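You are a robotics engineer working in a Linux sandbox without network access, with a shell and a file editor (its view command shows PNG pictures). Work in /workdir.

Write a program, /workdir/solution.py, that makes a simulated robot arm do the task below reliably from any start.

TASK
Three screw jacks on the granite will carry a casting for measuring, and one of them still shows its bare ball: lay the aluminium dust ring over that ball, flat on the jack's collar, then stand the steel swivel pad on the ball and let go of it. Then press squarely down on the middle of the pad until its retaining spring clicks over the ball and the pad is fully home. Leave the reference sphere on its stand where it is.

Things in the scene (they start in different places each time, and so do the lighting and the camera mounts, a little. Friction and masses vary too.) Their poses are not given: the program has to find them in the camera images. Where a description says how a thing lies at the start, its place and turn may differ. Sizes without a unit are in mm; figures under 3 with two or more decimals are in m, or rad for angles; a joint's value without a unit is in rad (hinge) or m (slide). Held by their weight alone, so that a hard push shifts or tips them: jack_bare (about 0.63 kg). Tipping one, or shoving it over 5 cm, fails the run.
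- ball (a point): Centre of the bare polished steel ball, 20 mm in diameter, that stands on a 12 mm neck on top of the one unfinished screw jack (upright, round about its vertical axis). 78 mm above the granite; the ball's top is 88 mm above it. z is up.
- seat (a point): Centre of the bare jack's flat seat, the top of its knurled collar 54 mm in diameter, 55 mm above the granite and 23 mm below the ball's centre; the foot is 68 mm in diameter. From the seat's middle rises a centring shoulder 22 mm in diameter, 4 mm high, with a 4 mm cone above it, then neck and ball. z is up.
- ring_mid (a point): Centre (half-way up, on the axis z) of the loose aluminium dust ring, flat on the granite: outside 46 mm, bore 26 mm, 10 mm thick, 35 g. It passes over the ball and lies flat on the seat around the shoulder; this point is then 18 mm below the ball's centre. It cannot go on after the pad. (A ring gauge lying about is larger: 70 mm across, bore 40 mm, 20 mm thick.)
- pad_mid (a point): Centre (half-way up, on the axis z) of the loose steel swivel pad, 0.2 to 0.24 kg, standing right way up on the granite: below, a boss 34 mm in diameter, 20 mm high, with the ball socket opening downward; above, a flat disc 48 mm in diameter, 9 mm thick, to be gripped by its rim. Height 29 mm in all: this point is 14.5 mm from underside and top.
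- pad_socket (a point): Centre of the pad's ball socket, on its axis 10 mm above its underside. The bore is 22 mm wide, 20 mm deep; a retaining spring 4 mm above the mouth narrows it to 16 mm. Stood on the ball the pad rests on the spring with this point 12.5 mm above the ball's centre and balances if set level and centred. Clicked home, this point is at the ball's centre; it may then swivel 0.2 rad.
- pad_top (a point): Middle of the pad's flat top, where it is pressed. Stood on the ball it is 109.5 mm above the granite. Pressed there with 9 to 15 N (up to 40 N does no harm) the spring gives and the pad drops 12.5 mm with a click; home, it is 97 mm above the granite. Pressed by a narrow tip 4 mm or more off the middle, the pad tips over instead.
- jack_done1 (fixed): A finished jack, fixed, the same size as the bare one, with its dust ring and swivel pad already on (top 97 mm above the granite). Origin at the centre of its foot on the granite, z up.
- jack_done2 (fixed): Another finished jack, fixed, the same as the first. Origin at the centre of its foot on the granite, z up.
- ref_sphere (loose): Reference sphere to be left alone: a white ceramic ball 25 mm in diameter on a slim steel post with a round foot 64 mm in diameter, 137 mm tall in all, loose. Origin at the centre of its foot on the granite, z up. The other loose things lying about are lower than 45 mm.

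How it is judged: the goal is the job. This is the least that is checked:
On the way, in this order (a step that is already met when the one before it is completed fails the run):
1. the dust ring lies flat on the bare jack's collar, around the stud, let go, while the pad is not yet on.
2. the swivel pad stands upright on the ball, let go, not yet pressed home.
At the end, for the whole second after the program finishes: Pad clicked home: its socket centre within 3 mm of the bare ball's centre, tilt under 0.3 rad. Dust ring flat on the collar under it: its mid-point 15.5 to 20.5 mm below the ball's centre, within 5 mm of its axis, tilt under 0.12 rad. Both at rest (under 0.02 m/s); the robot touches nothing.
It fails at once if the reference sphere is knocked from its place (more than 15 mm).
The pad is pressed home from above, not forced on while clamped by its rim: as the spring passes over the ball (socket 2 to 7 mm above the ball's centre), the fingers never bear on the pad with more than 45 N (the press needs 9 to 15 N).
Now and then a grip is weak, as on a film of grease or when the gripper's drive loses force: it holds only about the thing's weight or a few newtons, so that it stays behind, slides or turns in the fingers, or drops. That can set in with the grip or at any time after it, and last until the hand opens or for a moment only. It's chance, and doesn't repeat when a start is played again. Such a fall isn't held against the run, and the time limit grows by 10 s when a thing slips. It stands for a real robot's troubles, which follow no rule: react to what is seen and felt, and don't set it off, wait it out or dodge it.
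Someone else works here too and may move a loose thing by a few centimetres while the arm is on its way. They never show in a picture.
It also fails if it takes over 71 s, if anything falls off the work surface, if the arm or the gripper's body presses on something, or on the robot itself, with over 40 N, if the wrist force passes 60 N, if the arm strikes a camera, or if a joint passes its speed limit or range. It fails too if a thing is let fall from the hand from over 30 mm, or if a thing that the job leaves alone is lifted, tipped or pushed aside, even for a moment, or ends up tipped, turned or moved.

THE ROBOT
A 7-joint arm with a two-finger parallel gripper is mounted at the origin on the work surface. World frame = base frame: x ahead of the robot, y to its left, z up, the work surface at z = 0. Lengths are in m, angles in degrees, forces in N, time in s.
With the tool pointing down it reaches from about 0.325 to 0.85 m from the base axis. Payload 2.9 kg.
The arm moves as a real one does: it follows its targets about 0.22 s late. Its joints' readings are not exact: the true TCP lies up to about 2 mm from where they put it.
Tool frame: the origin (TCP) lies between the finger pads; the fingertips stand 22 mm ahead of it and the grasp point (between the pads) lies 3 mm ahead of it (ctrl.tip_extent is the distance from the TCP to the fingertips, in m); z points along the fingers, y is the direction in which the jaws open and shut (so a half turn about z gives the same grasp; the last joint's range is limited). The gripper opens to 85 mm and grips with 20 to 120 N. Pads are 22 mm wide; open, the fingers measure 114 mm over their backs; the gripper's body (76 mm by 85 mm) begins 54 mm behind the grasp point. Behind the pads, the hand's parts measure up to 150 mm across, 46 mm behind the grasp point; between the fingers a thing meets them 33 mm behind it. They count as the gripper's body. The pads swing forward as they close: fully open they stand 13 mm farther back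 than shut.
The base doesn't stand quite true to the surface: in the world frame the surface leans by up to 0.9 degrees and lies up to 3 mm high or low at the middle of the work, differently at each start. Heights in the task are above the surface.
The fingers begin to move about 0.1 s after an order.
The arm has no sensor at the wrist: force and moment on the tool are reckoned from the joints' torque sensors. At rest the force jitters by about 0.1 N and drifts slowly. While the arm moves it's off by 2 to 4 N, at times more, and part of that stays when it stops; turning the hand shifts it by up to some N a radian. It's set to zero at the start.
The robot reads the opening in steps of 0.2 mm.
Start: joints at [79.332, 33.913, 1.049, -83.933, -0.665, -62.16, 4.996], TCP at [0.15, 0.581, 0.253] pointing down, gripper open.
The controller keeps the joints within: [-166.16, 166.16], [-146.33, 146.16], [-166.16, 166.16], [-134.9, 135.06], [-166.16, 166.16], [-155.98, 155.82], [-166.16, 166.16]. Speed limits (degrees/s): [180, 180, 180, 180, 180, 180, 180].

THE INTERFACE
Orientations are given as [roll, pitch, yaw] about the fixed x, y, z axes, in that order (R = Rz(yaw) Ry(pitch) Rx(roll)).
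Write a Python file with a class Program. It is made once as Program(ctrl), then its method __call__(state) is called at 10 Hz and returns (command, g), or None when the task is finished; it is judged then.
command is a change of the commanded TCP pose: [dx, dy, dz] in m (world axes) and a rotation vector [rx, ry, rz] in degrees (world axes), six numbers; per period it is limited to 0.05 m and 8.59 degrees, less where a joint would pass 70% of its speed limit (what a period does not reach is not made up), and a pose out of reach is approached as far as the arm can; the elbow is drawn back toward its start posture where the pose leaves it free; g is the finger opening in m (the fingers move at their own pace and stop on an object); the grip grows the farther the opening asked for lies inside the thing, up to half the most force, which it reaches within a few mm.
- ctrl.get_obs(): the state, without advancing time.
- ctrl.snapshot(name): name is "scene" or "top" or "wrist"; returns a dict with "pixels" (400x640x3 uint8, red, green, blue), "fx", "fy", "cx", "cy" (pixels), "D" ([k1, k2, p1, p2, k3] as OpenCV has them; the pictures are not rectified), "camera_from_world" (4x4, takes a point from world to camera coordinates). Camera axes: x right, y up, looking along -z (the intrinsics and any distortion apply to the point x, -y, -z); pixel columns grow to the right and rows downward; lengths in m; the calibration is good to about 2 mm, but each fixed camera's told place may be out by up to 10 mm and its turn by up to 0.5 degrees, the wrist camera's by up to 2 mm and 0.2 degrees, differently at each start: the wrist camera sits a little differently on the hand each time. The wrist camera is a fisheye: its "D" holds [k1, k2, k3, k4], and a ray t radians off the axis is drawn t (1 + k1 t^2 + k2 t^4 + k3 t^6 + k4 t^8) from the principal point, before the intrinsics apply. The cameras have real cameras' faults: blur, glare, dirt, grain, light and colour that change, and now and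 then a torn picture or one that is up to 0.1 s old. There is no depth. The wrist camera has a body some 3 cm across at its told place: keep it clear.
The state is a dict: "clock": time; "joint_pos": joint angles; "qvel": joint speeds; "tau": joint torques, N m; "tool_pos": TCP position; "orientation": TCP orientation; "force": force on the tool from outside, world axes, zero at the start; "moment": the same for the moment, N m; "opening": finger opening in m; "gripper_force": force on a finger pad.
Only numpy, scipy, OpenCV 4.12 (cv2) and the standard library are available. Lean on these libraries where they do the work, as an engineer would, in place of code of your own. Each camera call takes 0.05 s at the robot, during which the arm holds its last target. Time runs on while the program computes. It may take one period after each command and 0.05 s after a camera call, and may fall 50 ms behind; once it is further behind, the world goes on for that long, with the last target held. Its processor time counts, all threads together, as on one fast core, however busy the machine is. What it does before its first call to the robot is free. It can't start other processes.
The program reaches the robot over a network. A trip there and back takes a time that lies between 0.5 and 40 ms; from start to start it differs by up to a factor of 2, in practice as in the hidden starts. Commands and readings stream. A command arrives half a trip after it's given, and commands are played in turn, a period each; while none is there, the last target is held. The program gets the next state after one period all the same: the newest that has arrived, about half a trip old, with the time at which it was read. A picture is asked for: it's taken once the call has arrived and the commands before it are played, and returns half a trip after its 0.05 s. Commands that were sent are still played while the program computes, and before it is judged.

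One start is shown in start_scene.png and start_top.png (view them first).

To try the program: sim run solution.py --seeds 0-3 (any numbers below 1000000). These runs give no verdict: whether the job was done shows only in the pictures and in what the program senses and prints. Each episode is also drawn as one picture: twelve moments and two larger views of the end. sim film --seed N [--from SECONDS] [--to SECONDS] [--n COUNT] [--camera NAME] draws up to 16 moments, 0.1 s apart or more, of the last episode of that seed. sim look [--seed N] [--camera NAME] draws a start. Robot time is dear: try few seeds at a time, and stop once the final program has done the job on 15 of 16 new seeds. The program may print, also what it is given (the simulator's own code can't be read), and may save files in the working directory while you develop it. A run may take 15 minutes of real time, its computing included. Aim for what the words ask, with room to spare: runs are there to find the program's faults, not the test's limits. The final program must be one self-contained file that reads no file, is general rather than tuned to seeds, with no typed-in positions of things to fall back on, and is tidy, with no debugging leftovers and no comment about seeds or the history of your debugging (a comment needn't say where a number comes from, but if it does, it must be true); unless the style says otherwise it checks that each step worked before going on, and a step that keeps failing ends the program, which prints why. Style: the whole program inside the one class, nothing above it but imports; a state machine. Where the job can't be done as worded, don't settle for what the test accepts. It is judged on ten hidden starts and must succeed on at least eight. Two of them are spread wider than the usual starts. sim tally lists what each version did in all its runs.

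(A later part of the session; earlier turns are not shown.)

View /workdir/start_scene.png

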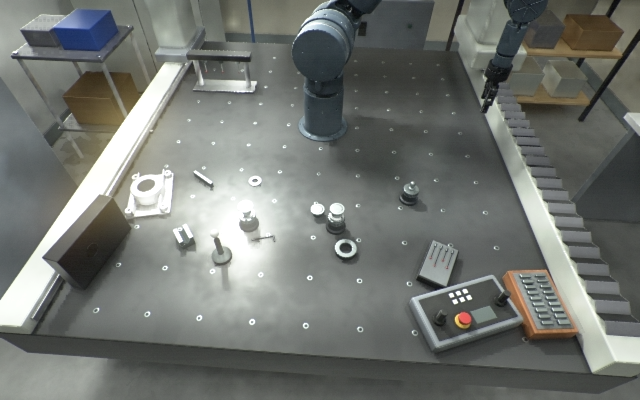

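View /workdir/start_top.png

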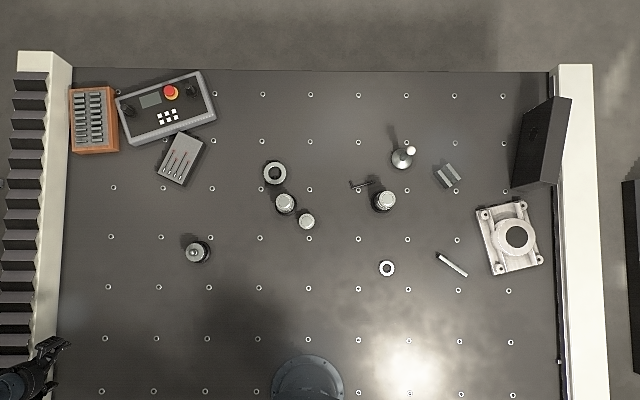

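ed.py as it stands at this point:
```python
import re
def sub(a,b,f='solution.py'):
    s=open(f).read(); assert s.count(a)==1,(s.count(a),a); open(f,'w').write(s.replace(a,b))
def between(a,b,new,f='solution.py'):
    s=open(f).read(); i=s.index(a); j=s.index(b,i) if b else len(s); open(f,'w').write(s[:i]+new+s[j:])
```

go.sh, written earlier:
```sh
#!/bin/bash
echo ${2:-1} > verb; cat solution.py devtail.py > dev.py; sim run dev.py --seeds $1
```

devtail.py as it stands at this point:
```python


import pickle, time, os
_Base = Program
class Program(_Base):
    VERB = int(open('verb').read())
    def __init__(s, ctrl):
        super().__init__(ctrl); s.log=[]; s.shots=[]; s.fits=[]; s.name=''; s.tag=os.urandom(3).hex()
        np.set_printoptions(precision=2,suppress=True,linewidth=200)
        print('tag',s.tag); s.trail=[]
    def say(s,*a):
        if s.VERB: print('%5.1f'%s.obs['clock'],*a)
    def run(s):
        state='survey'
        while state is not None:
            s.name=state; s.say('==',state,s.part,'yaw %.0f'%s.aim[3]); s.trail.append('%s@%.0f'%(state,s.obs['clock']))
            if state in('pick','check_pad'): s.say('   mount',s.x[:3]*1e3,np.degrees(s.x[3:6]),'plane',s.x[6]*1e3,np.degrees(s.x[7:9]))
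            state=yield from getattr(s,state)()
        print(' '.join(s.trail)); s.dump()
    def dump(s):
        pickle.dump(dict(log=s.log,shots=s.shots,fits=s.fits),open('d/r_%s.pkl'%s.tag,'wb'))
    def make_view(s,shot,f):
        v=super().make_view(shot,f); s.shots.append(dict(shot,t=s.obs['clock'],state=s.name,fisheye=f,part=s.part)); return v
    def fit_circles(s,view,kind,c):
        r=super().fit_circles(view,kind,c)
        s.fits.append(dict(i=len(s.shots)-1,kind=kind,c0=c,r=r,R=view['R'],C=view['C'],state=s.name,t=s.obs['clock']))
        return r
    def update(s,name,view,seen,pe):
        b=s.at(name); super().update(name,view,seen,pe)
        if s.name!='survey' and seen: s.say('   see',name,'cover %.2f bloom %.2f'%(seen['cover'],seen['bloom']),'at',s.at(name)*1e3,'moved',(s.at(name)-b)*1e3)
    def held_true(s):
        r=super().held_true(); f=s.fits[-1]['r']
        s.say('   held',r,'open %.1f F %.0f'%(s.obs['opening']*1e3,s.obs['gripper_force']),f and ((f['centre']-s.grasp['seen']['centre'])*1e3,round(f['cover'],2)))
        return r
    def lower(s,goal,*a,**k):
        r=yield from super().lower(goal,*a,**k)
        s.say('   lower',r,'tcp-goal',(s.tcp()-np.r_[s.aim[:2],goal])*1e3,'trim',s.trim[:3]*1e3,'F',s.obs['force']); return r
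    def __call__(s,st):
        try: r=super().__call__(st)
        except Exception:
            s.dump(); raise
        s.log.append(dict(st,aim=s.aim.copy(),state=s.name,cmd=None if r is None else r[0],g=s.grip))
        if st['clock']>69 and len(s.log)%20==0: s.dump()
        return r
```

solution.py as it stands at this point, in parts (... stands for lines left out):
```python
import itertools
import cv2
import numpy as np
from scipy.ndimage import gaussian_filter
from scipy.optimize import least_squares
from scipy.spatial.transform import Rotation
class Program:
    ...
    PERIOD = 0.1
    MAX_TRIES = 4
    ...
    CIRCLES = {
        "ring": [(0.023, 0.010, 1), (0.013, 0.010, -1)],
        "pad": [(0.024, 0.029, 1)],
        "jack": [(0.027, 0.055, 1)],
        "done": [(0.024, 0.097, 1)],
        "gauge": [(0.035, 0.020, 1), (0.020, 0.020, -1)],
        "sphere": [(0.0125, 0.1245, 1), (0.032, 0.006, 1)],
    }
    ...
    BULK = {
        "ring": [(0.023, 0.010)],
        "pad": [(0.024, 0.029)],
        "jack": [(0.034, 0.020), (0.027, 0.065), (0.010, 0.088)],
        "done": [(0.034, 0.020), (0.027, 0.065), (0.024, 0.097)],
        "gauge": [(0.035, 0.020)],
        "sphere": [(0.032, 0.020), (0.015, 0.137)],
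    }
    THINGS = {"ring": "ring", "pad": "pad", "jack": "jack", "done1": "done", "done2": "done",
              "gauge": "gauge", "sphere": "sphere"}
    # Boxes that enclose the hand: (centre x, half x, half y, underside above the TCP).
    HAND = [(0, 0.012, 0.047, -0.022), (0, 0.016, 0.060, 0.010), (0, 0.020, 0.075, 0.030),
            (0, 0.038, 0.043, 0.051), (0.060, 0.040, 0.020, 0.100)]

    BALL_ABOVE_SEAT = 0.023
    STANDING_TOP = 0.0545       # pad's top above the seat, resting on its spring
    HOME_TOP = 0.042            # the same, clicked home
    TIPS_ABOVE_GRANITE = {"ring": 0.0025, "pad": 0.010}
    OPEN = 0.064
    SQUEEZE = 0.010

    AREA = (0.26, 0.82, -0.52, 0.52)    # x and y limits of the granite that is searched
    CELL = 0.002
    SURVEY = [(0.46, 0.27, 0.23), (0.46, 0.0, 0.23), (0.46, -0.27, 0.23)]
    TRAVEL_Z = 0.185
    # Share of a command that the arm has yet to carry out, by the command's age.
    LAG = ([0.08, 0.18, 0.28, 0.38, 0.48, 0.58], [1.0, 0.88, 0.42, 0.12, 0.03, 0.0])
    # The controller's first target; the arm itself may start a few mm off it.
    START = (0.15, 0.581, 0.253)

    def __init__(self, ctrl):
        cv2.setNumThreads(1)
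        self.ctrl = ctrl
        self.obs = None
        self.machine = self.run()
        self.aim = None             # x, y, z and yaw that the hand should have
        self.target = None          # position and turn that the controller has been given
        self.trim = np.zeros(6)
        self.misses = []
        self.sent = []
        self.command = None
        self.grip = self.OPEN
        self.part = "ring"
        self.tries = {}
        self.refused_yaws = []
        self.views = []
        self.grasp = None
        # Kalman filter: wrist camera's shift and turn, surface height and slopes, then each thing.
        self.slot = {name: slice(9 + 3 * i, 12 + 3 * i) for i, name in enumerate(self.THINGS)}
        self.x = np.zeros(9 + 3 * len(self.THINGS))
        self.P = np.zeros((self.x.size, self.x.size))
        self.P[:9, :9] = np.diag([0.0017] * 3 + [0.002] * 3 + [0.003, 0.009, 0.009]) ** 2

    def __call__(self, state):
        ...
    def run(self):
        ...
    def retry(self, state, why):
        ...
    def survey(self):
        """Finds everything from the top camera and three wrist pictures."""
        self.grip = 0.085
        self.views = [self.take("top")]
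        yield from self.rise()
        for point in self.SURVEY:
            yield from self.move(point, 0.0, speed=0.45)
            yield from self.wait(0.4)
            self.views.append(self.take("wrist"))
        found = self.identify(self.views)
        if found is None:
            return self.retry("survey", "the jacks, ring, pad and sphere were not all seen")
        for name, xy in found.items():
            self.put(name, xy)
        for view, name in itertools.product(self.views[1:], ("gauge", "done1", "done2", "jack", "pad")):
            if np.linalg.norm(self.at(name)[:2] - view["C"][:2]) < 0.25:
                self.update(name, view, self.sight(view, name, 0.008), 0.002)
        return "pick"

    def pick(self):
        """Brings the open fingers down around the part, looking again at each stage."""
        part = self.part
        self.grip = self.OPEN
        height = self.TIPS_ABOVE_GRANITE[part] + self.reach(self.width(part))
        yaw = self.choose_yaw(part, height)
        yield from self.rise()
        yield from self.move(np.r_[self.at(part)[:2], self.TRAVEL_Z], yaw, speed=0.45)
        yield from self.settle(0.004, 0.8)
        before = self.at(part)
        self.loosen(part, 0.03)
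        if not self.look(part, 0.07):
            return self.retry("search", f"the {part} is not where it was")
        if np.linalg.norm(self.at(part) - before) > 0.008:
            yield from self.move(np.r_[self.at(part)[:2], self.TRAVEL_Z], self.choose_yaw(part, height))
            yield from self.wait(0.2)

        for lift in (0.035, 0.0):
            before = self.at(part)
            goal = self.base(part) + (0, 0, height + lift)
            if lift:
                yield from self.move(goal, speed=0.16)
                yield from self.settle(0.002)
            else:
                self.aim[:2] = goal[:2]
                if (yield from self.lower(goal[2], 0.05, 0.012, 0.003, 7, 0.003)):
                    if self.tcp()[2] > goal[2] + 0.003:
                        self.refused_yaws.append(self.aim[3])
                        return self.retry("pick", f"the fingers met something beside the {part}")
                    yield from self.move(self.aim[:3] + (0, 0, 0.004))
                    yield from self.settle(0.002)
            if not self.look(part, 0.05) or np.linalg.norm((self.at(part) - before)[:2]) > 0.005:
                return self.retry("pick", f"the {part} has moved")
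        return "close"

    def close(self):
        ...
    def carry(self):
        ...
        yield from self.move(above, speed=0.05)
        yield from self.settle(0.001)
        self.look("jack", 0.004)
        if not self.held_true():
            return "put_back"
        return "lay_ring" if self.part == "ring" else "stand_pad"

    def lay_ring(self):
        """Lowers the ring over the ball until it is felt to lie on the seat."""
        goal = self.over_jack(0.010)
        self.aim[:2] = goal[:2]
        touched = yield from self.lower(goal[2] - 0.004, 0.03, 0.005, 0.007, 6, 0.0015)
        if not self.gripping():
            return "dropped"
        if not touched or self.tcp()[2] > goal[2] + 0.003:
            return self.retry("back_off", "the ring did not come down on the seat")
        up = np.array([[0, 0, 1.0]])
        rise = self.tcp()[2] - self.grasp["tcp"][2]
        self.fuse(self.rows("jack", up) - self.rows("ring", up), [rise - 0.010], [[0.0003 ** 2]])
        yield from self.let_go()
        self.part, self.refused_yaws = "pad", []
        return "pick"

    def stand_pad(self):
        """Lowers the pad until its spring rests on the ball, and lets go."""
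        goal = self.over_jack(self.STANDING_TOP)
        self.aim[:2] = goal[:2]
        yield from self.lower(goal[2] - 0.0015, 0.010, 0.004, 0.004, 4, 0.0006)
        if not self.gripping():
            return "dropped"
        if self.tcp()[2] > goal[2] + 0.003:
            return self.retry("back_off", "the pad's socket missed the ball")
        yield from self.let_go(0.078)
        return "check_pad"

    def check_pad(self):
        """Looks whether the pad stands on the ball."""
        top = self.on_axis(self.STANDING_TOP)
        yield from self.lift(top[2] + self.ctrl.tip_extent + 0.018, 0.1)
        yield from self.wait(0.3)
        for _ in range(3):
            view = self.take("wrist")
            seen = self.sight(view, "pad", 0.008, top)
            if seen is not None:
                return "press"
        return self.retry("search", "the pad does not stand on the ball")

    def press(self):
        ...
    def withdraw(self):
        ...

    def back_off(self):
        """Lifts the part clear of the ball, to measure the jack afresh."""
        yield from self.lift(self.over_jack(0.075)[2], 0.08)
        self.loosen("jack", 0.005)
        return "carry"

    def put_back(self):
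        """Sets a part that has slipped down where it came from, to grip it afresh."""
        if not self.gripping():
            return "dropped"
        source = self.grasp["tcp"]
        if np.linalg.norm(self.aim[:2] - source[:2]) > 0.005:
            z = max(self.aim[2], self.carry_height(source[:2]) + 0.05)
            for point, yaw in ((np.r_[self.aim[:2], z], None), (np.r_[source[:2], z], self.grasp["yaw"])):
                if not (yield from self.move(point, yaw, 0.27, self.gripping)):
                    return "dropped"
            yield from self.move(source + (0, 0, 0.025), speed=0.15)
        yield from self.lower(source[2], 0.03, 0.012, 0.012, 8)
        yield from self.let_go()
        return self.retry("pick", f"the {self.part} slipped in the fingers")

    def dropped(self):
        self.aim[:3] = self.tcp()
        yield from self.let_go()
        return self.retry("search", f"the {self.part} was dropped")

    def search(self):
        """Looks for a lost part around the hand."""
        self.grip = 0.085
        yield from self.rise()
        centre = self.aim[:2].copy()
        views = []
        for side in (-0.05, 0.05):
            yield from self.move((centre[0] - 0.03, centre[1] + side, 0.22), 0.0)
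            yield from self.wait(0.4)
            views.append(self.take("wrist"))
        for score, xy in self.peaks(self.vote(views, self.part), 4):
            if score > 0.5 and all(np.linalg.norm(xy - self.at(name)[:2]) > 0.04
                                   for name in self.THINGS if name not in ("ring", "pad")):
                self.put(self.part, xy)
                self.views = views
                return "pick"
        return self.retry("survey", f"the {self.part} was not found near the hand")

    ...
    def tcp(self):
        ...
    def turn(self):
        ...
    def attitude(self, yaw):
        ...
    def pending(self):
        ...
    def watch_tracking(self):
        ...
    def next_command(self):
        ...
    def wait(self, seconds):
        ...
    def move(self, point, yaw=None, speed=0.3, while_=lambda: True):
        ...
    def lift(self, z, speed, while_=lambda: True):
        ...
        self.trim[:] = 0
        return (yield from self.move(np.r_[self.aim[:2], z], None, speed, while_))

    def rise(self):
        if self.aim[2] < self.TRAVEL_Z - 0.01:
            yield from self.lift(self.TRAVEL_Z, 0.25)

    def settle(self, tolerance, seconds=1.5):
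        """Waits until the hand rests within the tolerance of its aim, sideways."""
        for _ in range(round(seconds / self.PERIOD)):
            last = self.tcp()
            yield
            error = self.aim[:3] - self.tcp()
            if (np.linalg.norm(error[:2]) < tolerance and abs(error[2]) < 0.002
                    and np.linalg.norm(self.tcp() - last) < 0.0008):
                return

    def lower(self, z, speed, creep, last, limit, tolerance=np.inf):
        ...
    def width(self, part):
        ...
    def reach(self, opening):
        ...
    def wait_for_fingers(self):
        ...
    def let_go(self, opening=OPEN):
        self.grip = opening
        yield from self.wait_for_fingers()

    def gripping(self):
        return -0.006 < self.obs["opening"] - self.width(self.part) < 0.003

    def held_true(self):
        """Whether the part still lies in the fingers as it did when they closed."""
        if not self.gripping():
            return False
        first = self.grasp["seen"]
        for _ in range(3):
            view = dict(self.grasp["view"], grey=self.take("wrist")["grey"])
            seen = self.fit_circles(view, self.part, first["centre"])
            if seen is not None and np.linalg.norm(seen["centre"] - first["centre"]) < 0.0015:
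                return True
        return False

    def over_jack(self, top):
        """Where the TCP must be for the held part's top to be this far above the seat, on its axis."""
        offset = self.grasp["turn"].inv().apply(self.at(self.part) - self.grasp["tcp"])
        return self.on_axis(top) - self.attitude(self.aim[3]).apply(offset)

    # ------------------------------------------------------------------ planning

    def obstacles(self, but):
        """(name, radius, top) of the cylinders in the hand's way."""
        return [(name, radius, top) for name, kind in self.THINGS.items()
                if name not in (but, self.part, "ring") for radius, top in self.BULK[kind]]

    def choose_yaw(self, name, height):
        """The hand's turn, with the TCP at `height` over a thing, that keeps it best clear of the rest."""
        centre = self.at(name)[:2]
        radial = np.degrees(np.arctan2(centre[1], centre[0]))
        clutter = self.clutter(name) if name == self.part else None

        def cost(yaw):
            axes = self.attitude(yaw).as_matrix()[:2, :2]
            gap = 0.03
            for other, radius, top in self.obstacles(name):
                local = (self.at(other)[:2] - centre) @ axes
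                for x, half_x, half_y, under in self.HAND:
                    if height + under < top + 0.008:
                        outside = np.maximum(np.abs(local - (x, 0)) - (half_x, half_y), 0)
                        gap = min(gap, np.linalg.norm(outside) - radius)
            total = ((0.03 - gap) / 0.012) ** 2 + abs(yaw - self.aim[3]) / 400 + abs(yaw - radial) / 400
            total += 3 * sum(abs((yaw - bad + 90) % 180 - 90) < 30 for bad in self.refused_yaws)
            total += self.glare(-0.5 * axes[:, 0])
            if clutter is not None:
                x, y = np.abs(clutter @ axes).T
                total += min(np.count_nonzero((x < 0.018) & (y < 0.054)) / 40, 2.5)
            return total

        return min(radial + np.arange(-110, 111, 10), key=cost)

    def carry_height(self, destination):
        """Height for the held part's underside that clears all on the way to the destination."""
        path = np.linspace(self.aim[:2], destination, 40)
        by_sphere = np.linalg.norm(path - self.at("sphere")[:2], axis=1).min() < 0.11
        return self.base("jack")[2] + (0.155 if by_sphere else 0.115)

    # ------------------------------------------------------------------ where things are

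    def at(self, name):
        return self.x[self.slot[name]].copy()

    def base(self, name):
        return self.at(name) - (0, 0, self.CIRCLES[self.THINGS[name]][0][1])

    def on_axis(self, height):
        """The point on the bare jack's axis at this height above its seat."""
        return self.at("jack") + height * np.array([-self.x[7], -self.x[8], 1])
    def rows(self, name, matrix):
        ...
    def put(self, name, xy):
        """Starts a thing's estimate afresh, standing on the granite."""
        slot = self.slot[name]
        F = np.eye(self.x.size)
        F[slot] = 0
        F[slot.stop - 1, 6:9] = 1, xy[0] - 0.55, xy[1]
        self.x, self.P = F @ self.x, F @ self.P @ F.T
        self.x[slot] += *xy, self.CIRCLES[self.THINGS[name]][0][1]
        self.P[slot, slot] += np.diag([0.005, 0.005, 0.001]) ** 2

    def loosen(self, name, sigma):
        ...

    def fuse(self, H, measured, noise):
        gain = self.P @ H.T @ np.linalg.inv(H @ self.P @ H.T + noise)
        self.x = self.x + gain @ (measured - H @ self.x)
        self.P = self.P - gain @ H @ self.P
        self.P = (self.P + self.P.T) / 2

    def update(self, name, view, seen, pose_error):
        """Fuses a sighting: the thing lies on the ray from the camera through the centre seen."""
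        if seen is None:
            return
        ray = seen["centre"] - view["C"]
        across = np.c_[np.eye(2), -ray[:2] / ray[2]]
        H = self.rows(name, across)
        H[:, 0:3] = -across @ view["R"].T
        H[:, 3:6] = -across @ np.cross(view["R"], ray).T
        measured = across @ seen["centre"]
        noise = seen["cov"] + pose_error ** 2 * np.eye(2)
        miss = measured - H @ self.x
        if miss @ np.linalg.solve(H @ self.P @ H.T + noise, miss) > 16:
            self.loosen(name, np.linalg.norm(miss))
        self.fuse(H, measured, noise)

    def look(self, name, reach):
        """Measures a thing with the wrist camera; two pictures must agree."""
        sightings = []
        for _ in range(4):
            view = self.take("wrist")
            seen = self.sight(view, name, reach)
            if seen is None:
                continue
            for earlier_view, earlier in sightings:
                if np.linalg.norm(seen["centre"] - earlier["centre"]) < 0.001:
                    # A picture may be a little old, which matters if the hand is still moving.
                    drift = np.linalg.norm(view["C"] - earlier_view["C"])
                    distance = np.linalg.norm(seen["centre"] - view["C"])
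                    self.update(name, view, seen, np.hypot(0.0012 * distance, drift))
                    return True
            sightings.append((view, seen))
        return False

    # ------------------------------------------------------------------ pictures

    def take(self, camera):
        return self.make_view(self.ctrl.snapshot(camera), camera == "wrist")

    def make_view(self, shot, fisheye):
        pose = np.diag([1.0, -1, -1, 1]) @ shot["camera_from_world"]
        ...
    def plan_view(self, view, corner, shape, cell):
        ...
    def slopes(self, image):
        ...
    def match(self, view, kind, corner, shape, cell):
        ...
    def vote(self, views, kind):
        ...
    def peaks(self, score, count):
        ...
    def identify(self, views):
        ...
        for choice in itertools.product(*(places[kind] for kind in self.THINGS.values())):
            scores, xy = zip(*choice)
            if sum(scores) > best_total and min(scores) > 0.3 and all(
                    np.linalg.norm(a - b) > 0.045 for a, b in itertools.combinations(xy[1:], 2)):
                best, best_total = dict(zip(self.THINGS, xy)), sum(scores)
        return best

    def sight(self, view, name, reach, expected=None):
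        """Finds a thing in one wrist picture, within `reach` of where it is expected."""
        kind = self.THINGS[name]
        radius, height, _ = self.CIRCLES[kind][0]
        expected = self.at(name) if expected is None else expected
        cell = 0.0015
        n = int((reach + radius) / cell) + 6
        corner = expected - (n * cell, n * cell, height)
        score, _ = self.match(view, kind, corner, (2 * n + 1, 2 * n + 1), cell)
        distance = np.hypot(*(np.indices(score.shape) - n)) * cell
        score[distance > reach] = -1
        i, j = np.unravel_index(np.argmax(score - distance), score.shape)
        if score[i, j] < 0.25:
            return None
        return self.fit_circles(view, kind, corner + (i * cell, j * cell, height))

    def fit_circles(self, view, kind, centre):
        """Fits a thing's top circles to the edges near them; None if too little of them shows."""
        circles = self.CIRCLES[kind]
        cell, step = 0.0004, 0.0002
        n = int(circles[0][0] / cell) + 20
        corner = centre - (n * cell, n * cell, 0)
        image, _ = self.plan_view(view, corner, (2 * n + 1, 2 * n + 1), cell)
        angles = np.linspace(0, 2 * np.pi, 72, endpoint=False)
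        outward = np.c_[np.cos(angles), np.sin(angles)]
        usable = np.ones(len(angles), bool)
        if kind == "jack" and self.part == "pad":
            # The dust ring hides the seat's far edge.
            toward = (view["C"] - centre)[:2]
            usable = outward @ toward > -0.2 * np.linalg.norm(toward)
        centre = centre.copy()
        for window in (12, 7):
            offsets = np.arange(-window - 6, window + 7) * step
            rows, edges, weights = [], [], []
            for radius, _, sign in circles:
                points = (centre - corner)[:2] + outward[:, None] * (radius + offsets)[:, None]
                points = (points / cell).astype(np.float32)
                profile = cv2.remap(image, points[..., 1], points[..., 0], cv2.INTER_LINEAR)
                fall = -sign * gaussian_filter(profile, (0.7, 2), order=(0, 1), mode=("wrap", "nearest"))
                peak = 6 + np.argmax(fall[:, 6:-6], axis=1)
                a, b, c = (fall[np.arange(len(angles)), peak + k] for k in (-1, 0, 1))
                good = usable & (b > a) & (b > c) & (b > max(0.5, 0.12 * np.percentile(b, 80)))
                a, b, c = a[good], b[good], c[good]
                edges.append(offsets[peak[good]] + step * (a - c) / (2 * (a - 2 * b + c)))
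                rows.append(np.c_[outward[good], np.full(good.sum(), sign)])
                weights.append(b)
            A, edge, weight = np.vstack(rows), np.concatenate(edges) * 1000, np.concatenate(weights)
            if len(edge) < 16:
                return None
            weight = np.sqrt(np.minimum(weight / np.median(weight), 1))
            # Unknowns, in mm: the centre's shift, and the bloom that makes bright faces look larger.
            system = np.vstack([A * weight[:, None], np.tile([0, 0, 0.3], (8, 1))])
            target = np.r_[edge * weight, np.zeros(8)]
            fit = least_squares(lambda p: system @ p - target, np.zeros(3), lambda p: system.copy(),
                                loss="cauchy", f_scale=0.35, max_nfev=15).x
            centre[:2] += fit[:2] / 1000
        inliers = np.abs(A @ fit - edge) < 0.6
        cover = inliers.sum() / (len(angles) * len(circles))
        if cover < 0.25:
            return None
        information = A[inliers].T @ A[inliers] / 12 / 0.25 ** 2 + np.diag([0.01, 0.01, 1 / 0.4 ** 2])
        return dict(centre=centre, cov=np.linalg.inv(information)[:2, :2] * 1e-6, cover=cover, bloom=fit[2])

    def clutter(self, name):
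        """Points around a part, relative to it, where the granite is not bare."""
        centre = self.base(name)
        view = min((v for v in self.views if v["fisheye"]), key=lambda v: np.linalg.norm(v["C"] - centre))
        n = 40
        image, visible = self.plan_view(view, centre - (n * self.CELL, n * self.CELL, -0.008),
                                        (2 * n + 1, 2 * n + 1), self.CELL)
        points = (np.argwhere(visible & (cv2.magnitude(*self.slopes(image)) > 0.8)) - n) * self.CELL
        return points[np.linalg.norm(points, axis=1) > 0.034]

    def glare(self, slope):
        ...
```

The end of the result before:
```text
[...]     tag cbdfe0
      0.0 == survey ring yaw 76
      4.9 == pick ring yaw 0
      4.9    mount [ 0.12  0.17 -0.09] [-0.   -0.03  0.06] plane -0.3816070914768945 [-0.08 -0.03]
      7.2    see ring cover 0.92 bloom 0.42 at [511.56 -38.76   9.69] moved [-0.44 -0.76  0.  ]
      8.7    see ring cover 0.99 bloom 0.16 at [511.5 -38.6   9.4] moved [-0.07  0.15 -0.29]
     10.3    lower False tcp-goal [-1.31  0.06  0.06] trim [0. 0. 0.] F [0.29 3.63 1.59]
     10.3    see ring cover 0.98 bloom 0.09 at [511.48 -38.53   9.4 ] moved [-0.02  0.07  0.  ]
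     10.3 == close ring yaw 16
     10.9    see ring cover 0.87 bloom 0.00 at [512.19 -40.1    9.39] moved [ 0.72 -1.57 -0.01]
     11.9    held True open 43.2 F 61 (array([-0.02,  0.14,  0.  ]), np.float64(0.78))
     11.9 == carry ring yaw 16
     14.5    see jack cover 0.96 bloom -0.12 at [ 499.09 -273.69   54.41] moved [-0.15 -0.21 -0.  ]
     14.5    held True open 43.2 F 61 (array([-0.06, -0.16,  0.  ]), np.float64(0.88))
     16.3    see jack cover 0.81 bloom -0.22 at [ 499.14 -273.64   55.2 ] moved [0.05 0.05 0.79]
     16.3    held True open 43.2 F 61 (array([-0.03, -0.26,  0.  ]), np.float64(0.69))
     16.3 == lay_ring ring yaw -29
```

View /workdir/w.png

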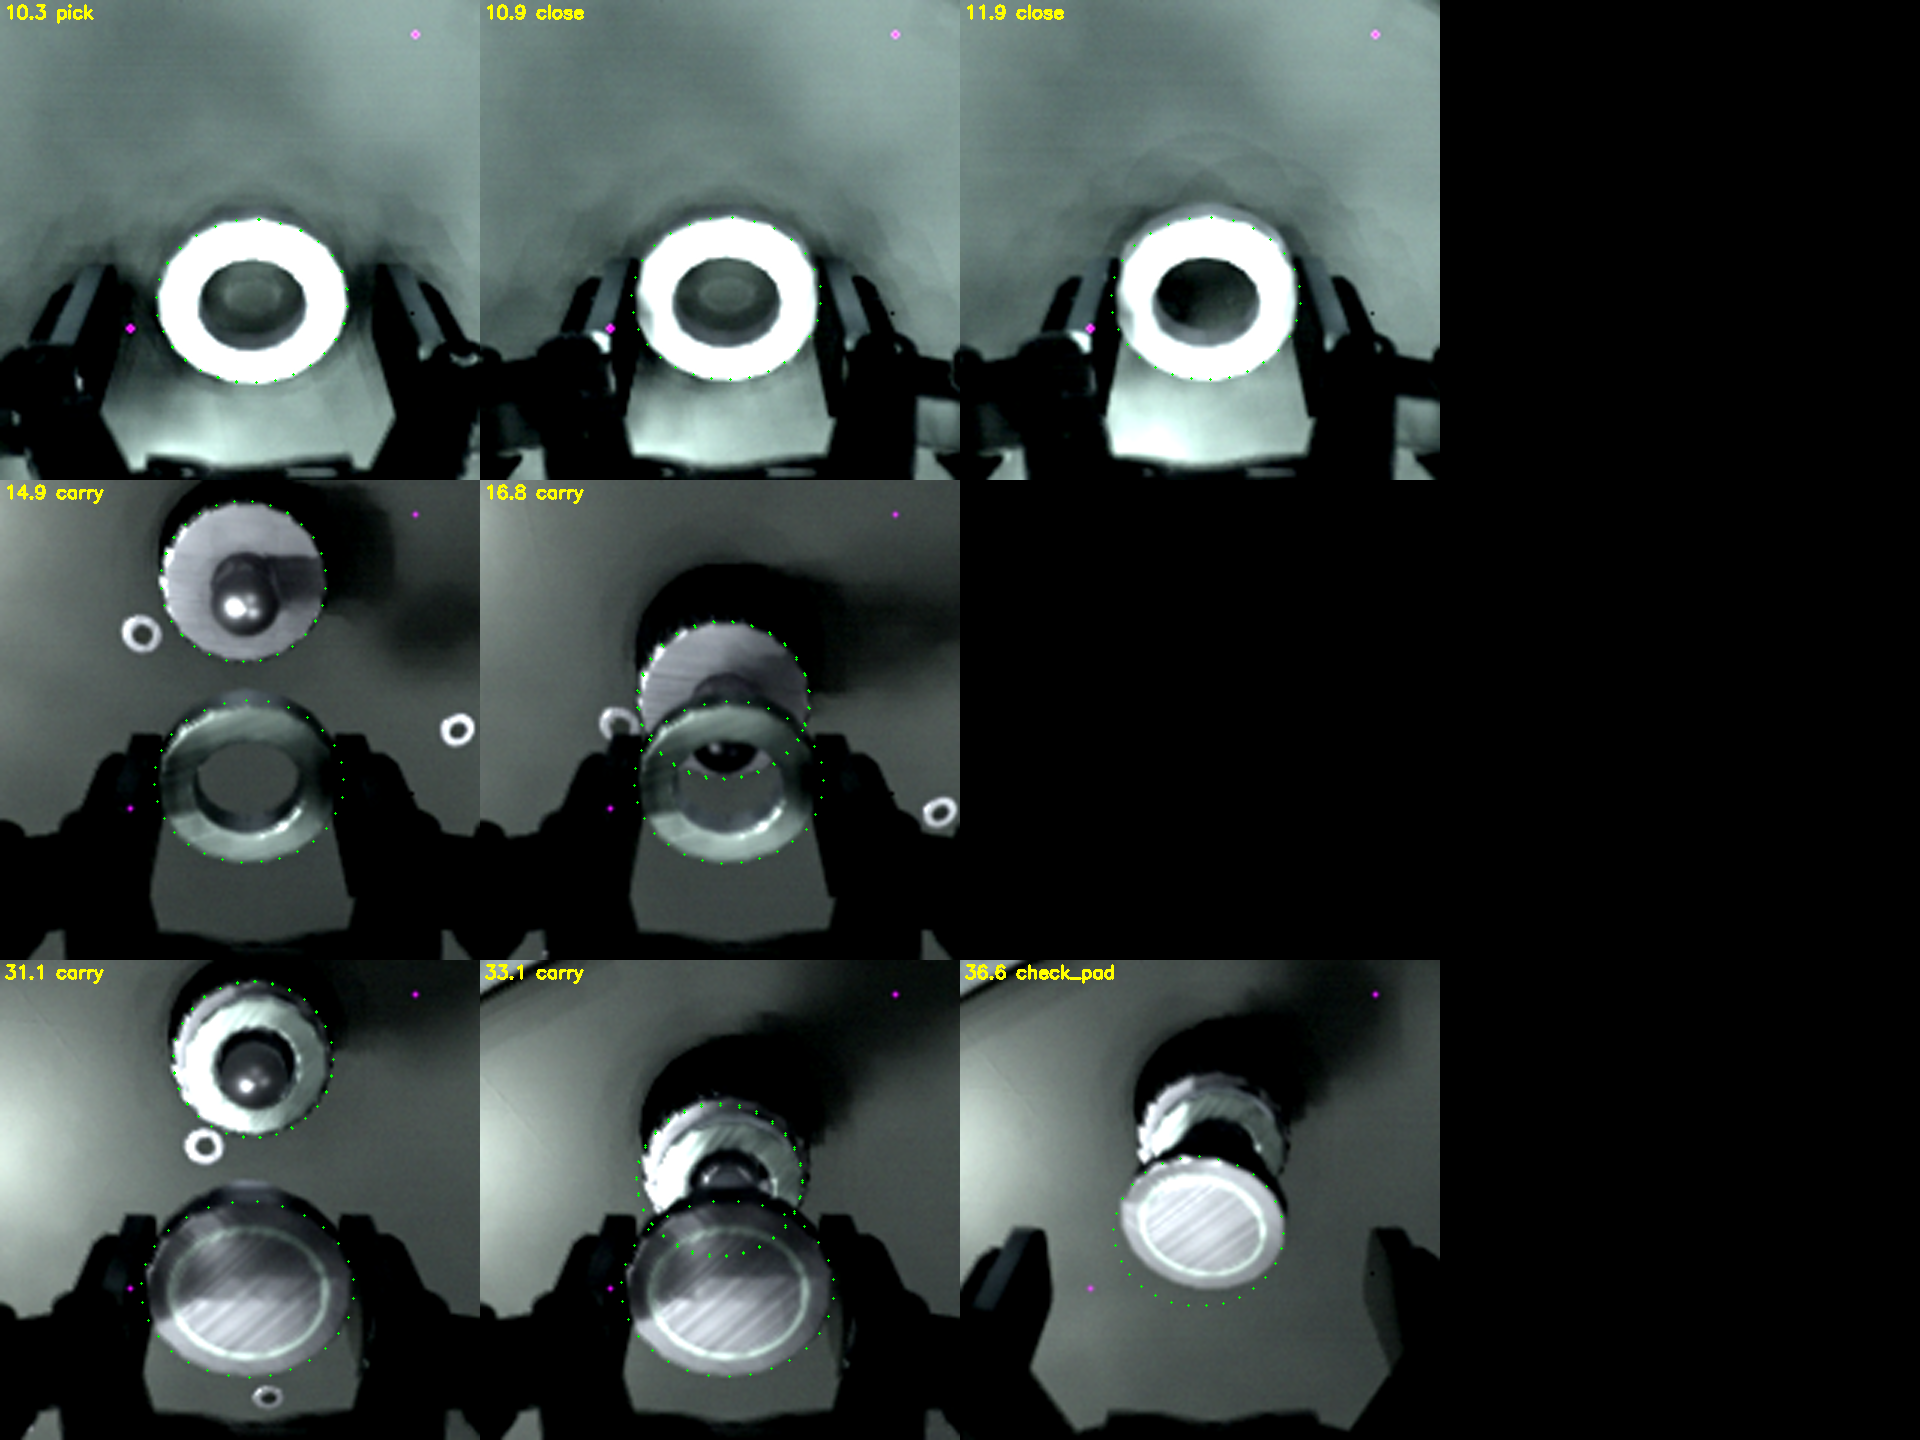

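```bash
cd /workdir; python3 - <<'E'
from ed import *
between("    def pick(self):","    def lay_ring(self):",'''    def approach(self):
        """Travels to the part and turns the hand so that it will clear the things around it."""
        part = self.part
        self.grip = self.OPEN
        yield from self.rise()
        yield from self.move(np.r_[self.at(part)[:2], self.TRAVEL_Z], self.choose_yaw(part), 0.45)
        yield from self.settle(0.004, 0.8)
        before = self.at(part)
        self.loosen(part, 0.03)
        if not self.look(part, 0.07):
            return self.retry("search", f"the {part} is not where it was")
        if np.linalg.norm(self.at(part) - before) > 0.008:
            self.views = self.views + [self.take("wrist")]
            yield from self.move(np.r_[self.at(part)[:2], self.TRAVEL_Z], self.choose_yaw(part))
        return "descend"

    def descend(self):
        """Brings the open fingers down around the part, looking again before and after."""
        part = self.part
        yield from self.move(self.grip_point() + (0, 0, 0.035), speed=0.16)
        yield from self.settle(0.002)
        if not self.still_there(0.006):
            return self.retry("approach", f"the {part} has moved")
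        goal = self.grip_point()
        self.aim[:2] = goal[:2]
        if part == "ring":
            # The ring is too thin to trust the camera's height, so the fingertips feel for the granite.
            floor = self.base(part)[2] + self.reach(self.OPEN)
            touched = yield from self.lower(floor - 0.006, 0.05, 0.007, 0.008, 6, 0.003)
            clear = touched and self.tcp()[2] < floor + 0.0055
            if clear:
                granite = self.tcp()[2] - self.reach(self.OPEN)
                self.fuse(self.rows(part, self.UP), [granite + self.height(part)], [[0.0004 ** 2]])
                yield from self.move(self.grip_point())
                yield from self.settle(0.002, 1.0, 0.001)
        else:
            clear = not (yield from self.lower(goal[2], 0.05, 0.012, 0.003, 7, 0.003))
        if not self.still_there(0.005):
            return self.retry("approach", f"the {part} has moved")
        if not clear:
            self.refused_yaws.append(self.aim[3])
            return self.retry("approach", f"the fingers did not get down beside the {part}")
        return "close"

    def close(self):
        """Grips the part, notes how it lies in the hand and checks the grip as it starts to lift."""
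        part = self.part
        self.grip = self.width(part) - self.SQUEEZE
        yield from self.wait_for_fingers()
        view = self.take("wrist")
        self.obs = self.ctrl.get_obs()
        seen = self.sight(view, part, self.at(part), 0.006) or self.sight(self.take("wrist"), part, self.at(part), 0.006)
        if seen is None or not self.gripping():
            yield from self.let_go()
            return self.retry("approach", f"the fingers did not close on the {part}")
        self.grasp = dict(view=view, seen=seen, tcp=self.tcp(), turn=self.turn(), yaw=self.aim[3])
        self.loosen(part, 0.002)
        self.update(part, view, seen, 0.0002)
        # The jaws centre the part, which tells where the camera sits across the hand.
        across = self.turn().apply([0, 1, 0])
        self.fuse(self.rows(part, across[None]), [across @ self.tcp()], [[0.0002 ** 2]])

        if (yield from self.lift(self.aim[2] + 0.018, 0.08, self.firm)):
            yield from self.wait(0.3)
        return "carry" if self.firm() and self.held_true() else "put_back"

    def carry(self):
        """Carries the part to the jack, measures the jack and lines the part up above the ball."""
        if self.part == "ring":
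            # The pad is set down at the same turn, so that the camera's errors cancel.
            self.jack_yaw = self.choose_yaw("jack")
        ahead = self.attitude(self.jack_yaw).apply([1, 0, 0])
        outlook = self.at("jack")[:2] - 0.035 * ahead[:2]
        if not (yield from self.haul(outlook, self.jack_yaw)):
            return "dropped"
        yield from self.settle(0.003, 0.8)
        seen = self.find_jack()
        if not self.held_true():
            return "put_back"
        if not seen:
            self.jack_yaw += 40 * np.sign(self.bearing("jack") - self.jack_yaw + 0.1)
            return self.retry("carry", "the bare jack cannot be seen")

        above = self.over_jack(self.BALL_TOP + 0.008 + self.height(self.part))
        for point, speed in ((np.r_[above[:2], self.aim[2]], 0.12), (above, 0.05)):
            if not (yield from self.move(point, None, speed, self.gripping)):
                return "dropped"
        yield from self.settle(0.001)
        if self.part == "ring":
            self.look("jack", 0)
        if not self.held_true():
            return "put_back"
        return "lay_ring" if self.part == "ring" else "stand_pad"

''')
between("    def lay_ring(self):","    def stand_pad(self):",'''    def lay_ring(self):
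        """Lowers the ring over the ball until it is felt to lie on the seat."""
        goal = self.over_jack(self.height("ring"))
        self.aim[:2] = goal[:2]
        touched = yield from self.lower(goal[2] - 0.008, 0.03, 0.005, 0.011, 6, 0.0015)
        if not self.gripping():
            return "dropped"
        if not touched or self.tcp()[2] > goal[2] + 0.0035:
            return self.retry("back_off", "the ring did not come down on the seat")
        if self.firm():
            rise = self.tcp()[2] - self.grasp["tcp"][2] - self.height("ring")
            self.fuse(self.rows("jack", self.UP) - self.rows("ring", self.UP), [rise], [[0.0004 ** 2]])
        yield from self.let_go()
        self.part, self.refused_yaws = "pad", []
        return "approach"

''')
sub('''            seen = self.sight(view, "pad", 0.008, top)''','''            seen = self.sight(view, "pad", top, 0.012)''')
sub('self.sight(view, name, 0.008), 0.002)','self.sight(view, self.THINGS[name], self.at(name), 0.008), 0.002)')
between("    def put_back(self):","    def search(self):",'''    def put_back(self):
        """Sets a part that is slipping down where it came from, to grip it afresh."""
        source = self.grasp["tcp"]
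        if np.linalg.norm(self.aim[:2] - source[:2]) > 0.005:
            if not (self.gripping() and (yield from self.haul(source[:2], self.grasp["yaw"]))):
                return "dropped"
            yield from self.move(source + (0, 0, 0.025), speed=0.15)
        if self.gripping():
            yield from self.lower(source[2], 0.04, 0.012, 0.004, 8)
        yield from self.let_go()
        return self.retry("descend", f"the {self.part} slipped in the fingers")

    def dropped(self):
        yield from self.let_go()
        return self.retry("search", f"the {self.part} was dropped")

''')
s=open('solution.py').read().replace('return "pick"','return "approach"');open('solution.py','w').write(s)
sub('''    def settle(self, tolerance, seconds=1.5):
        """Waits until the hand rests within the tolerance of its aim, sideways."""''','''    def haul(self, xy, yaw):
        """Takes the held part to xy, clear of all on the way; False if it is lost from the hand."""
        path = np.linspace(self.aim[:2], xy, 40)
        by_sphere = np.linalg.norm(path - self.at("sphere")[:2], axis=1).min() < 0.11
        hang = self.grasp["tcp"][2] - self.base(self.part)[2]
        z = self.base("jack")[2] + (0.155 if by_sphere else 0.115) + hang
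        return ((yield from self.move(np.r_[self.aim[:2], z], None, 0.2, self.gripping))
                and (yield from self.move(np.r_[xy, z], yaw, 0.27, self.gripping)))

    def settle(self, tolerance, seconds=1.5, vertical=0.002):
        """Waits until the hand rests within the tolerances of its aim, sideways and in height."""''')
sub("abs(error[2]) < 0.002","abs(error[2]) < vertical")
between("    def carry_height(","    # ------------------------------------------------------------------ where","")
sub('''    def held_true(self):''','''    def firm(self):
        return self.gripping() and self.obs["gripper_force"] > 35

    def held_true(self):''')
sub('''    def over_jack(self, top):''','''    def grip_point(self):
        """Where the TCP must be to grip the part."""
        part = self.part
        return self.base(part) + (0, 0, self.TIPS_ABOVE_GRANITE[part] + self.reach(self.width(part) - 0.003))

    def over_jack(self, top):''')
between("    def choose_yaw(","        def cost(yaw):",'''    def bearing(self, name):
        return np.degrees(np.arctan2(self.at(name)[1], self.at(name)[0]))

    def choose_yaw(self, name):
        """The hand's turn at the part or at the jack that keeps it best clear of other things and glare."""
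        centre, radial = self.at(name)[:2], self.bearing(name)
        height = self.reach(self.OPEN) + (self.height("jack") if name == "jack" else self.TIPS_ABOVE_GRANITE[name])
        clutter = self.clutter(name) if name == self.part else None

''')
sub('''        return self.at(name) - (0, 0, self.CIRCLES[self.THINGS[name]][0][1])''','''        return self.at(name) - (0, 0, self.height(name))''')
sub('''    def base(self, name):''','''    def height(self, name):
        return self.CIRCLES[self.THINGS[name]][0][1]

    def base(self, name):''')
sub("*xy, self.CIRCLES[self.THINGS[name]][0][1]","*xy, self.height(name)")
sub("            seen = self.sight(view, name, reach)","            seen = self.sight(view, self.THINGS[name], self.at(name), reach)")
sub('''    # ------------------------------------------------------------------ pictures''','''    def still_there(self, slack):
        before = self.at(self.part)
        return self.look(self.part, 0.05) and np.linalg.norm((self.at(self.part) - before)[:2]) < slack

    def find_jack(self):
        """Measures the bare jack. The ring spoils the view of its seat, so once that is on the earlier
        measurement stands unless the jack has plainly been moved."""
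        if self.part == "ring":
            self.loosen("jack", 0.03)
            return self.look("jack", 0.06)
        seat, ring_top = self.on_axis(0), self.on_axis(self.height("ring"))
        moves = []
        for _ in range(3):
            view = self.take("wrist")
            ring = self.sight(view, "ring", ring_top, 0.06)
            for seen, expected in ((ring, ring_top), (self.sight(view, "jack", seat, 0.06), seat)):
                if seen is not None and np.linalg.norm(seen["centre"] - expected) < 0.006:
                    return True
            if ring is not None:
                moves.append(ring)
        if len(moves) < 2 or np.linalg.norm(moves[-1]["centre"] - moves[-2]["centre"]) > 0.002:
            return False
        drop = ring_top - seat
        self.loosen("jack", 0.03)
        self.update("jack", dict(view, C=view["C"] - drop), dict(moves[-1], centre=moves[-1]["centre"] - drop), 0.0005)
        return True

    # ------------------------------------------------------------------ pictures''')
between("    def sight(self, view","        cell = 0.0015",'''    def sight(self, view, kind, expected, reach):
        """Finds a thing in one wrist picture, within `reach` of where it is expected."""
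        if reach == 0:
            return self.fit_circles(view, kind, expected)
        radius, height, _ = self.CIRCLES[kind][0]
''')
between("        usable = np.ones(","        centre = centre.copy()","")
sub("good = usable & (b > a)","good = (b > a)")
sub('''            for radius, _, sign in circles:
                points = (centre - corner)[:2] + outward[:, None] * (radius + offsets)[:, None]''','''            for own, (radius, _, sign) in zip(np.eye(len(circles)), circles):
                radii = radius - sign * self.CHAMFER + offsets
                points = (centre - corner)[:2] + outward[:, None] * radii[:, None]''')
sub("np.full(good.sum(), sign)]","np.tile(own, (good.sum(), 1))]")
between("            # Unknowns, in mm","            centre[:2] += fit",'''            # Unknowns, in mm: the centre's shift and each circle's growth, which depends on the light.
            system = np.vstack([A * weight[:, None], prior])
            target = np.r_[edge * weight, np.zeros(len(prior))]
            fit = least_squares(lambda p: system @ p - target, np.zeros(len(prior)), lambda p: system.copy(),
                                loss="cauchy", f_scale=0.35, max_nfev=15).x
''')
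sub("        centre = centre.copy()\n","        prior = np.diag([0.01, 0.01] + [0.7] * len(circles))\n        centre = centre.copy()\n")
between("        information = A[inl","    def clutter",'''        # Neighbouring edge points err together: a dozen count as one, good to 0.25 mm.
        information = A[inliers].T @ A[inliers] / 12 / 0.25 ** 2 + (3 * prior) ** 2
        return dict(centre=centre, cov=np.linalg.inv(information)[:2, :2] * 1e-6, cover=cover, bloom=fit[2:])

''')
sub("    BALL_ABOVE_SEAT = 0.023\n","    CHAMFER = 0.0005            # by which a top face looks smaller than its thing\n    BALL_TOP = 0.033            # above the seat\n")
sub('"ring": 0.0025','"ring": 0.0018')
sub("    TRAVEL_Z = 0.185\n","    TRAVEL_Z = 0.185\n    UP = np.array([[0, 0, 1.0]])\n")
sub("        self.grasp = None\n","        self.grasp = None\n        self.jack_yaw = None\n")
sub("'cover %.2f bloom %.2f'%(seen['cover'],seen['bloom'])","'cover %.2f'%seen['cover'],seen['bloom']",'devtail.py')
sub("state in('pick','check_pad')","state in('approach','check_pad')",'devtail.py')
sub("        return r\n    def update","""        if s.name=='check_pad': print('   STAND',r and ((r['centre']-s.on_axis(s.STANDING_TOP))[:2]@s.attitude(s.aim[3]).as_matrix()[:2,:2]*1e3,round(float(r['cover']),2),r['bloom']))
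        return r
    def update""",'devtail.py')
E
./go.sh 2,4,5,10-14 > out.txt; grep -v -E "see |held True open .... F 6.|mount|==|drawn" out.txt
```

```text
seed 2: ran (46.53 s, 0.61 s of it while the program computed)
  peaks (forces smoothed over 0.04 s; joint_speed as a share of its limit): {'wrist_N': 19.18, 'joint_speed': 0.45}; upsets: ['dust_ring was moved 19 mm at 6.4 s']
  printed:
    tag db6aff
     11.8    lower True tcp-goal [ 0.34 -0.09  4.71] trim [0. 0. 0.] F [-0.18 -1.6   6.9 ]
     22.7    lower True tcp-goal [ 0.13 -0.12  5.45] trim [0. 0. 0.] F [-3.39 -0.63  8.81]
     29.3    lower False tcp-goal [-0.19  0.26  0.4 ] trim [0. 0. 0.] F [-3.79 -1.15  0.17]
     38.4    lower True tcp-goal [ 0.36 -0.14  1.83] trim [0. 0. 0.] F [-2.19 -0.03  4.43]
       STAND (array([ 0.56, -0.74]), 0.99, array([-0.16]))
     42.8    lower False tcp-goal [-0.05  0.04  0.33] trim [0. 0. 0.] F [-3.07 -1.6   0.64]
     43.8    lower True tcp-goal [ 0.44 -0.06  4.78] trim [0. 0. 0.] F [-0.98  1.3  12.6 ]
    The ring is on and the pad is home.
    survey@0 approach@5 descend@8 close@13 carry@15 lay_ring@19 approach@23 descend@26 close@29 carry@31 stand_pad@36 check_pad@39 press@40 withdraw@45
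seed 4: ran (44.81 s, 0.65 s of it while the program computed)
  peaks (forces smoothed over 0.04 s; joint_speed as a share of its limit): {'wrist_N': 23.66, 'joint_speed': 0.27}
  printed:
    tag 73774d
     10.1    lower True tcp-goal [-0.76 -0.15  9.77] trim [0. 0. 0.] F [-0.38  6.09 11.24]
     21.0    lower True tcp-goal [ 0.11 -0.11  6.49] trim [0. 0. 0.] F [1.28 7.54 9.87]
     27.2    lower False tcp-goal [-0.   -0.06  0.45] trim [0. 0. 0.] F [1.87 4.25 2.28]
     36.8    lower True tcp-goal [ 0.53 -0.14  3.39] trim [0. 0. 0.] F [4.61 5.99 2.69]
       STAND (array([ 0.46, -0.74]), 0.93, array([0.04]))
     41.3    lower False tcp-goal [-0.26  0.15  0.2 ] trim [0. 0. 0.] F [ 3.58  5.02 -0.5 ]
     42.1    lower True tcp-goal [ 0.66 -0.32  5.37] trim [0. 0. 0.] F [3.68 5.84 8.72]
    The ring is on and the pad is home.
    survey@0 approach@5 descend@7 close@12 carry@13 lay_ring@18 approach@21 descend@24 close@27 carry@29 stand_pad@34 check_pad@37 press@38 withdraw@43
seed 5: ran (51.27 s, 0.62 s of it while the program computed)
  peaks (forces smoothed over 0.04 s; joint_speed as a share of its limit): {'wrist_N': 27.61, 'joint_speed': 0.39}
  printed:
    tag 3c5670
     10.8    lower True tcp-goal [0.22 0.01 6.98] trim [0. 0. 0.] F [ 1.23 -1.24 20.56]
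     14.4    lower False tcp-goal [0.41 0.13 0.44] trim [0. 0. 0.] F [ 3.42 -2.82 -0.79]
    14.8 s: the ring slipped in the fingers; trying again.
     18.2    lower True tcp-goal [ 0.13 -0.06  6.12] trim [0. 0. 0.] F [ 0.95 -2.77 15.44]
     27.8    lower True tcp-goal [ 0.09 -0.03  9.24] trim [0. 0. 0.] F [ 1.55 -2.7   6.94]
     34.5    lower False tcp-goal [ 0.02 -0.09  0.46] trim [0. 0. 0.] F [ 3.7  -4.84  0.27]
     42.8    lower True tcp-goal [ 0.38 -0.08  2.24] trim [0. 0. 0.] F [ 1.66 -2.88  4.09]
       STAND (array([ 0.97, -1.17]), 0.92, array([-0.34]))
     47.3    lower False tcp-goal [-0.12 -0.08  0.28] trim [0. 0. 0.] F [ 3.49 -1.2   1.11]
     48.6    lower True tcp-goal [0.46 0.05 3.5 ] trim [0. 0. 0.] F [ 2.31 -2.28 10.14]
    The ring is on and the pad is home.
    survey@0 approach@5 descend@7 close@12 put_back@13 descend@15 close@20 carry@21 lay_ring@25 approach@28 descend@31 close@34 carry@36 stand_pad@40 check_pad@43 press@44 withdraw@49
seed 10: ran (45.78 s, 0.67 s of it while the program computed)
  peaks (forces smoothed over 0.04 s; joint_speed as a share of its limit): {'wrist_N': 17.55, 'joint_speed': 0.27}
  printed:
    tag 391558
     10.8    lower True tcp-goal [ 0.17 -0.07  7.74] trim [0. 0. 0.] F [-1.25  2.35 12.48]
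     20.8    lower True tcp-goal [ 0.16 -0.04 10.28] trim [0. 0. 0.] F [-4.23  0.17 10.87]
     26.9    lower False tcp-goal [ 0.02 -0.08  0.47] trim [0. 0. 0.] F [0.14 0.79 0.72]
     36.8    lower True tcp-goal [0.76 0.06 1.4 ] trim [0. 0. 0.] F [-1.36 -1.03  5.91]
       STAND (array([ 1.53, -2.31]), 0.94, array([0.]))
     41.8    lower False tcp-goal [ 0.57 -0.98  0.28] trim [0. 0. 0.] F [-0.48  0.17  0.89]
     43.1    lower True tcp-goal [-0.18 -0.51  3.46] trim [0. 0. 0.] F [-4.24 -1.58 10.27]
    The ring is on and the pad is home.
    survey@0 approach@5 descend@8 close@12 carry@13 lay_ring@18 approach@21 descend@24 close@27 carry@29 stand_pad@34 check_pad@37 press@38 withdraw@44
seed 11: ran (47.45 s, 0.61 s of it while the program computed)
  peaks (forces smoothed over 0.04 s; joint_speed as a share of its limit): {'wrist_N': 23.94, 'joint_speed': 0.45}
  printed:
    tag d4d1a4
     11.4    lower True tcp-goal [ 0.17 -0.09  5.23] trim [0. 0. 0.] F [-1.41  2.71  9.02]
     21.3    lower True tcp-goal [ 0.13 -0.03  8.38] trim [0. 0. 0.] F [-1.01  6.01  9.92]
     28.7    lower False tcp-goal [ 0.01 -0.01  0.49] trim [0. 0. 0.] F [-1.48  1.04  1.42]
     39.0    lower True tcp-goal [0.15 0.07 0.68] trim [0. 0. 0.] F [-1.11  4.83  3.91]
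       STAND (array([ 1.26, -0.13]), 1.0, array([0.14]))
     43.4    lower False tcp-goal [-0.08  0.04  0.32] trim [0. 0. 0.] F [-0.37  0.87  1.13]
     44.7    lower True tcp-goal [0.04 0.44 3.45] trim [0. 0. 0.] F [-0.81  6.86 12.16]
    The ring is on and the pad is home.
    survey@0 approach@5 descend@8 close@13 carry@14 lay_ring@19 approach@22 descend@25 close@29 carry@30 stand_pad@36 check_pad@39 press@41 withdraw@45
seed 12: ran (49.07 s, 0.62 s of it while the program computed)
  peaks (forces smoothed over 0.04 s; joint_speed as a share of its limit): {'wrist_N': 32.67, 'joint_speed': 0.51}
  printed:
    tag d22467
     11.1    lower True tcp-goal [ 0.22 -0.1   5.81] trim [0. 0. 0.] F [-4.97  2.67 14.45]
     21.9    lower True tcp-goal [ 0.39 -0.59  7.24] trim [0. 0. 0.] F [-3.59  2.76  7.66]
     28.3    lower False tcp-goal [ 0.02 -0.08  0.47] trim [0. 0. 0.] F [-0.6   2.09  2.5 ]
     38.4    lower True tcp-goal [ 0.2  -0.09  1.45] trim [0. 0. 0.] F [-3.11  1.44  5.98]
       STAND (array([-0.41, -1.41]), 0.94, array([0.04]))
     45.2    lower False tcp-goal [ 0.12 -1.67  0.44] trim [-0.74  0.07 -0.64] F [0.   2.   3.29]
     46.4    lower True tcp-goal [ 0.57 -0.55  3.59] trim [-0.74  0.07 -0.64] F [ 0.52  0.87 10.04]
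    The ring is on and the pad is home.
    survey@0 approach@5 descend@8 close@13 carry@14 lay_ring@19 approach@22 descend@25 close@28 carry@30 stand_pad@35 check_pad@39 press@40 withdraw@47
seed 13: ran (47.06 s, 0.65 s of it while the program computed)
  peaks (forces smoothed over 0.04 s; joint_speed as a share of its limit): {'wrist_N': 18.4, 'joint_speed': 0.43}; upsets: ['dust_ring was moved 32 mm at 3.8 s']
  printed:
    tag 9b90b8
     11.7    lower True tcp-goal [ 0.1  -0.08  5.83] trim [0. 0. 0.] F [ 2.01  3.16 10.48]
     22.8    lower True tcp-goal [ 0.09 -0.07  8.93] trim [0. 0. 0.] F [1.86 2.77 9.68]
     28.9    lower False tcp-goal [-0.04 -0.12  0.45] trim [0. 0. 0.] F [ 2.37 -0.01  1.15]
     38.6    lower True tcp-goal [ 0.15 -0.05  0.96] trim [0. 0. 0.] F [2.68 2.33 2.37]
       STAND (array([0.9 , 0.07]), 0.65, array([0.13]))
     43.0    lower False tcp-goal [-0.05 -0.04  0.47] trim [0. 0. 0.] F [3.82 2.54 1.79]
     44.4    lower True tcp-goal [-0.02 -0.08  3.46] trim [0. 0. 0.] F [-0.69  1.02  8.62]
    The ring is on and the pad is home.
    survey@0 approach@5 descend@8 close@13 carry@15 lay_ring@20 approach@23 descend@26 close@29 carry@31 stand_pad@35 check_pad@39 press@40 withdraw@45
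seed 14: ran (43.49 s, 0.63 s of it while the program computed)
  peaks (forces smoothed over 0.04 s; joint_speed as a share of its limit): {'wrist_N': 19.98, 'joint_speed': 0.27}
  printed:
    tag 9c8d55
     11.0    lower True tcp-goal [-1.34 -0.59  5.44] trim [0. 0. 0.] F [-1.45  3.22  6.92]
     20.9    lower True tcp-goal [ 0.13 -0.07  6.13] trim [0. 0. 0.] F [-3.68  2.58  7.89]
     27.2    lower False tcp-goal [ 0.02 -0.07  0.47] trim [0. 0. 0.] F [-0.4   0.57 -0.42]
     35.4    lower True tcp-goal [0.32 0.03 2.3 ] trim [0. 0. 0.] F [-1.01  0.21  3.05]
       STAND (array([-0.37, -0.02]), 0.82, array([0.08]))
     39.9    lower False tcp-goal [-0.02 -0.17  0.38] trim [0. 0. 0.] F [ 0.93  0.43 -1.14]
     40.8    lower True tcp-goal [0.31 0.18 5.28] trim [0. 0. 0.] F [-1.17  2.68  9.52]
    The ring is on and the pad is home.
    survey@0 approach@5 descend@8 close@12 carry@14 lay_ring@18 approach@21 descend@24 close@27 carry@29 stand_pad@33 check_pad@36 press@37 withdraw@41
8 run
```

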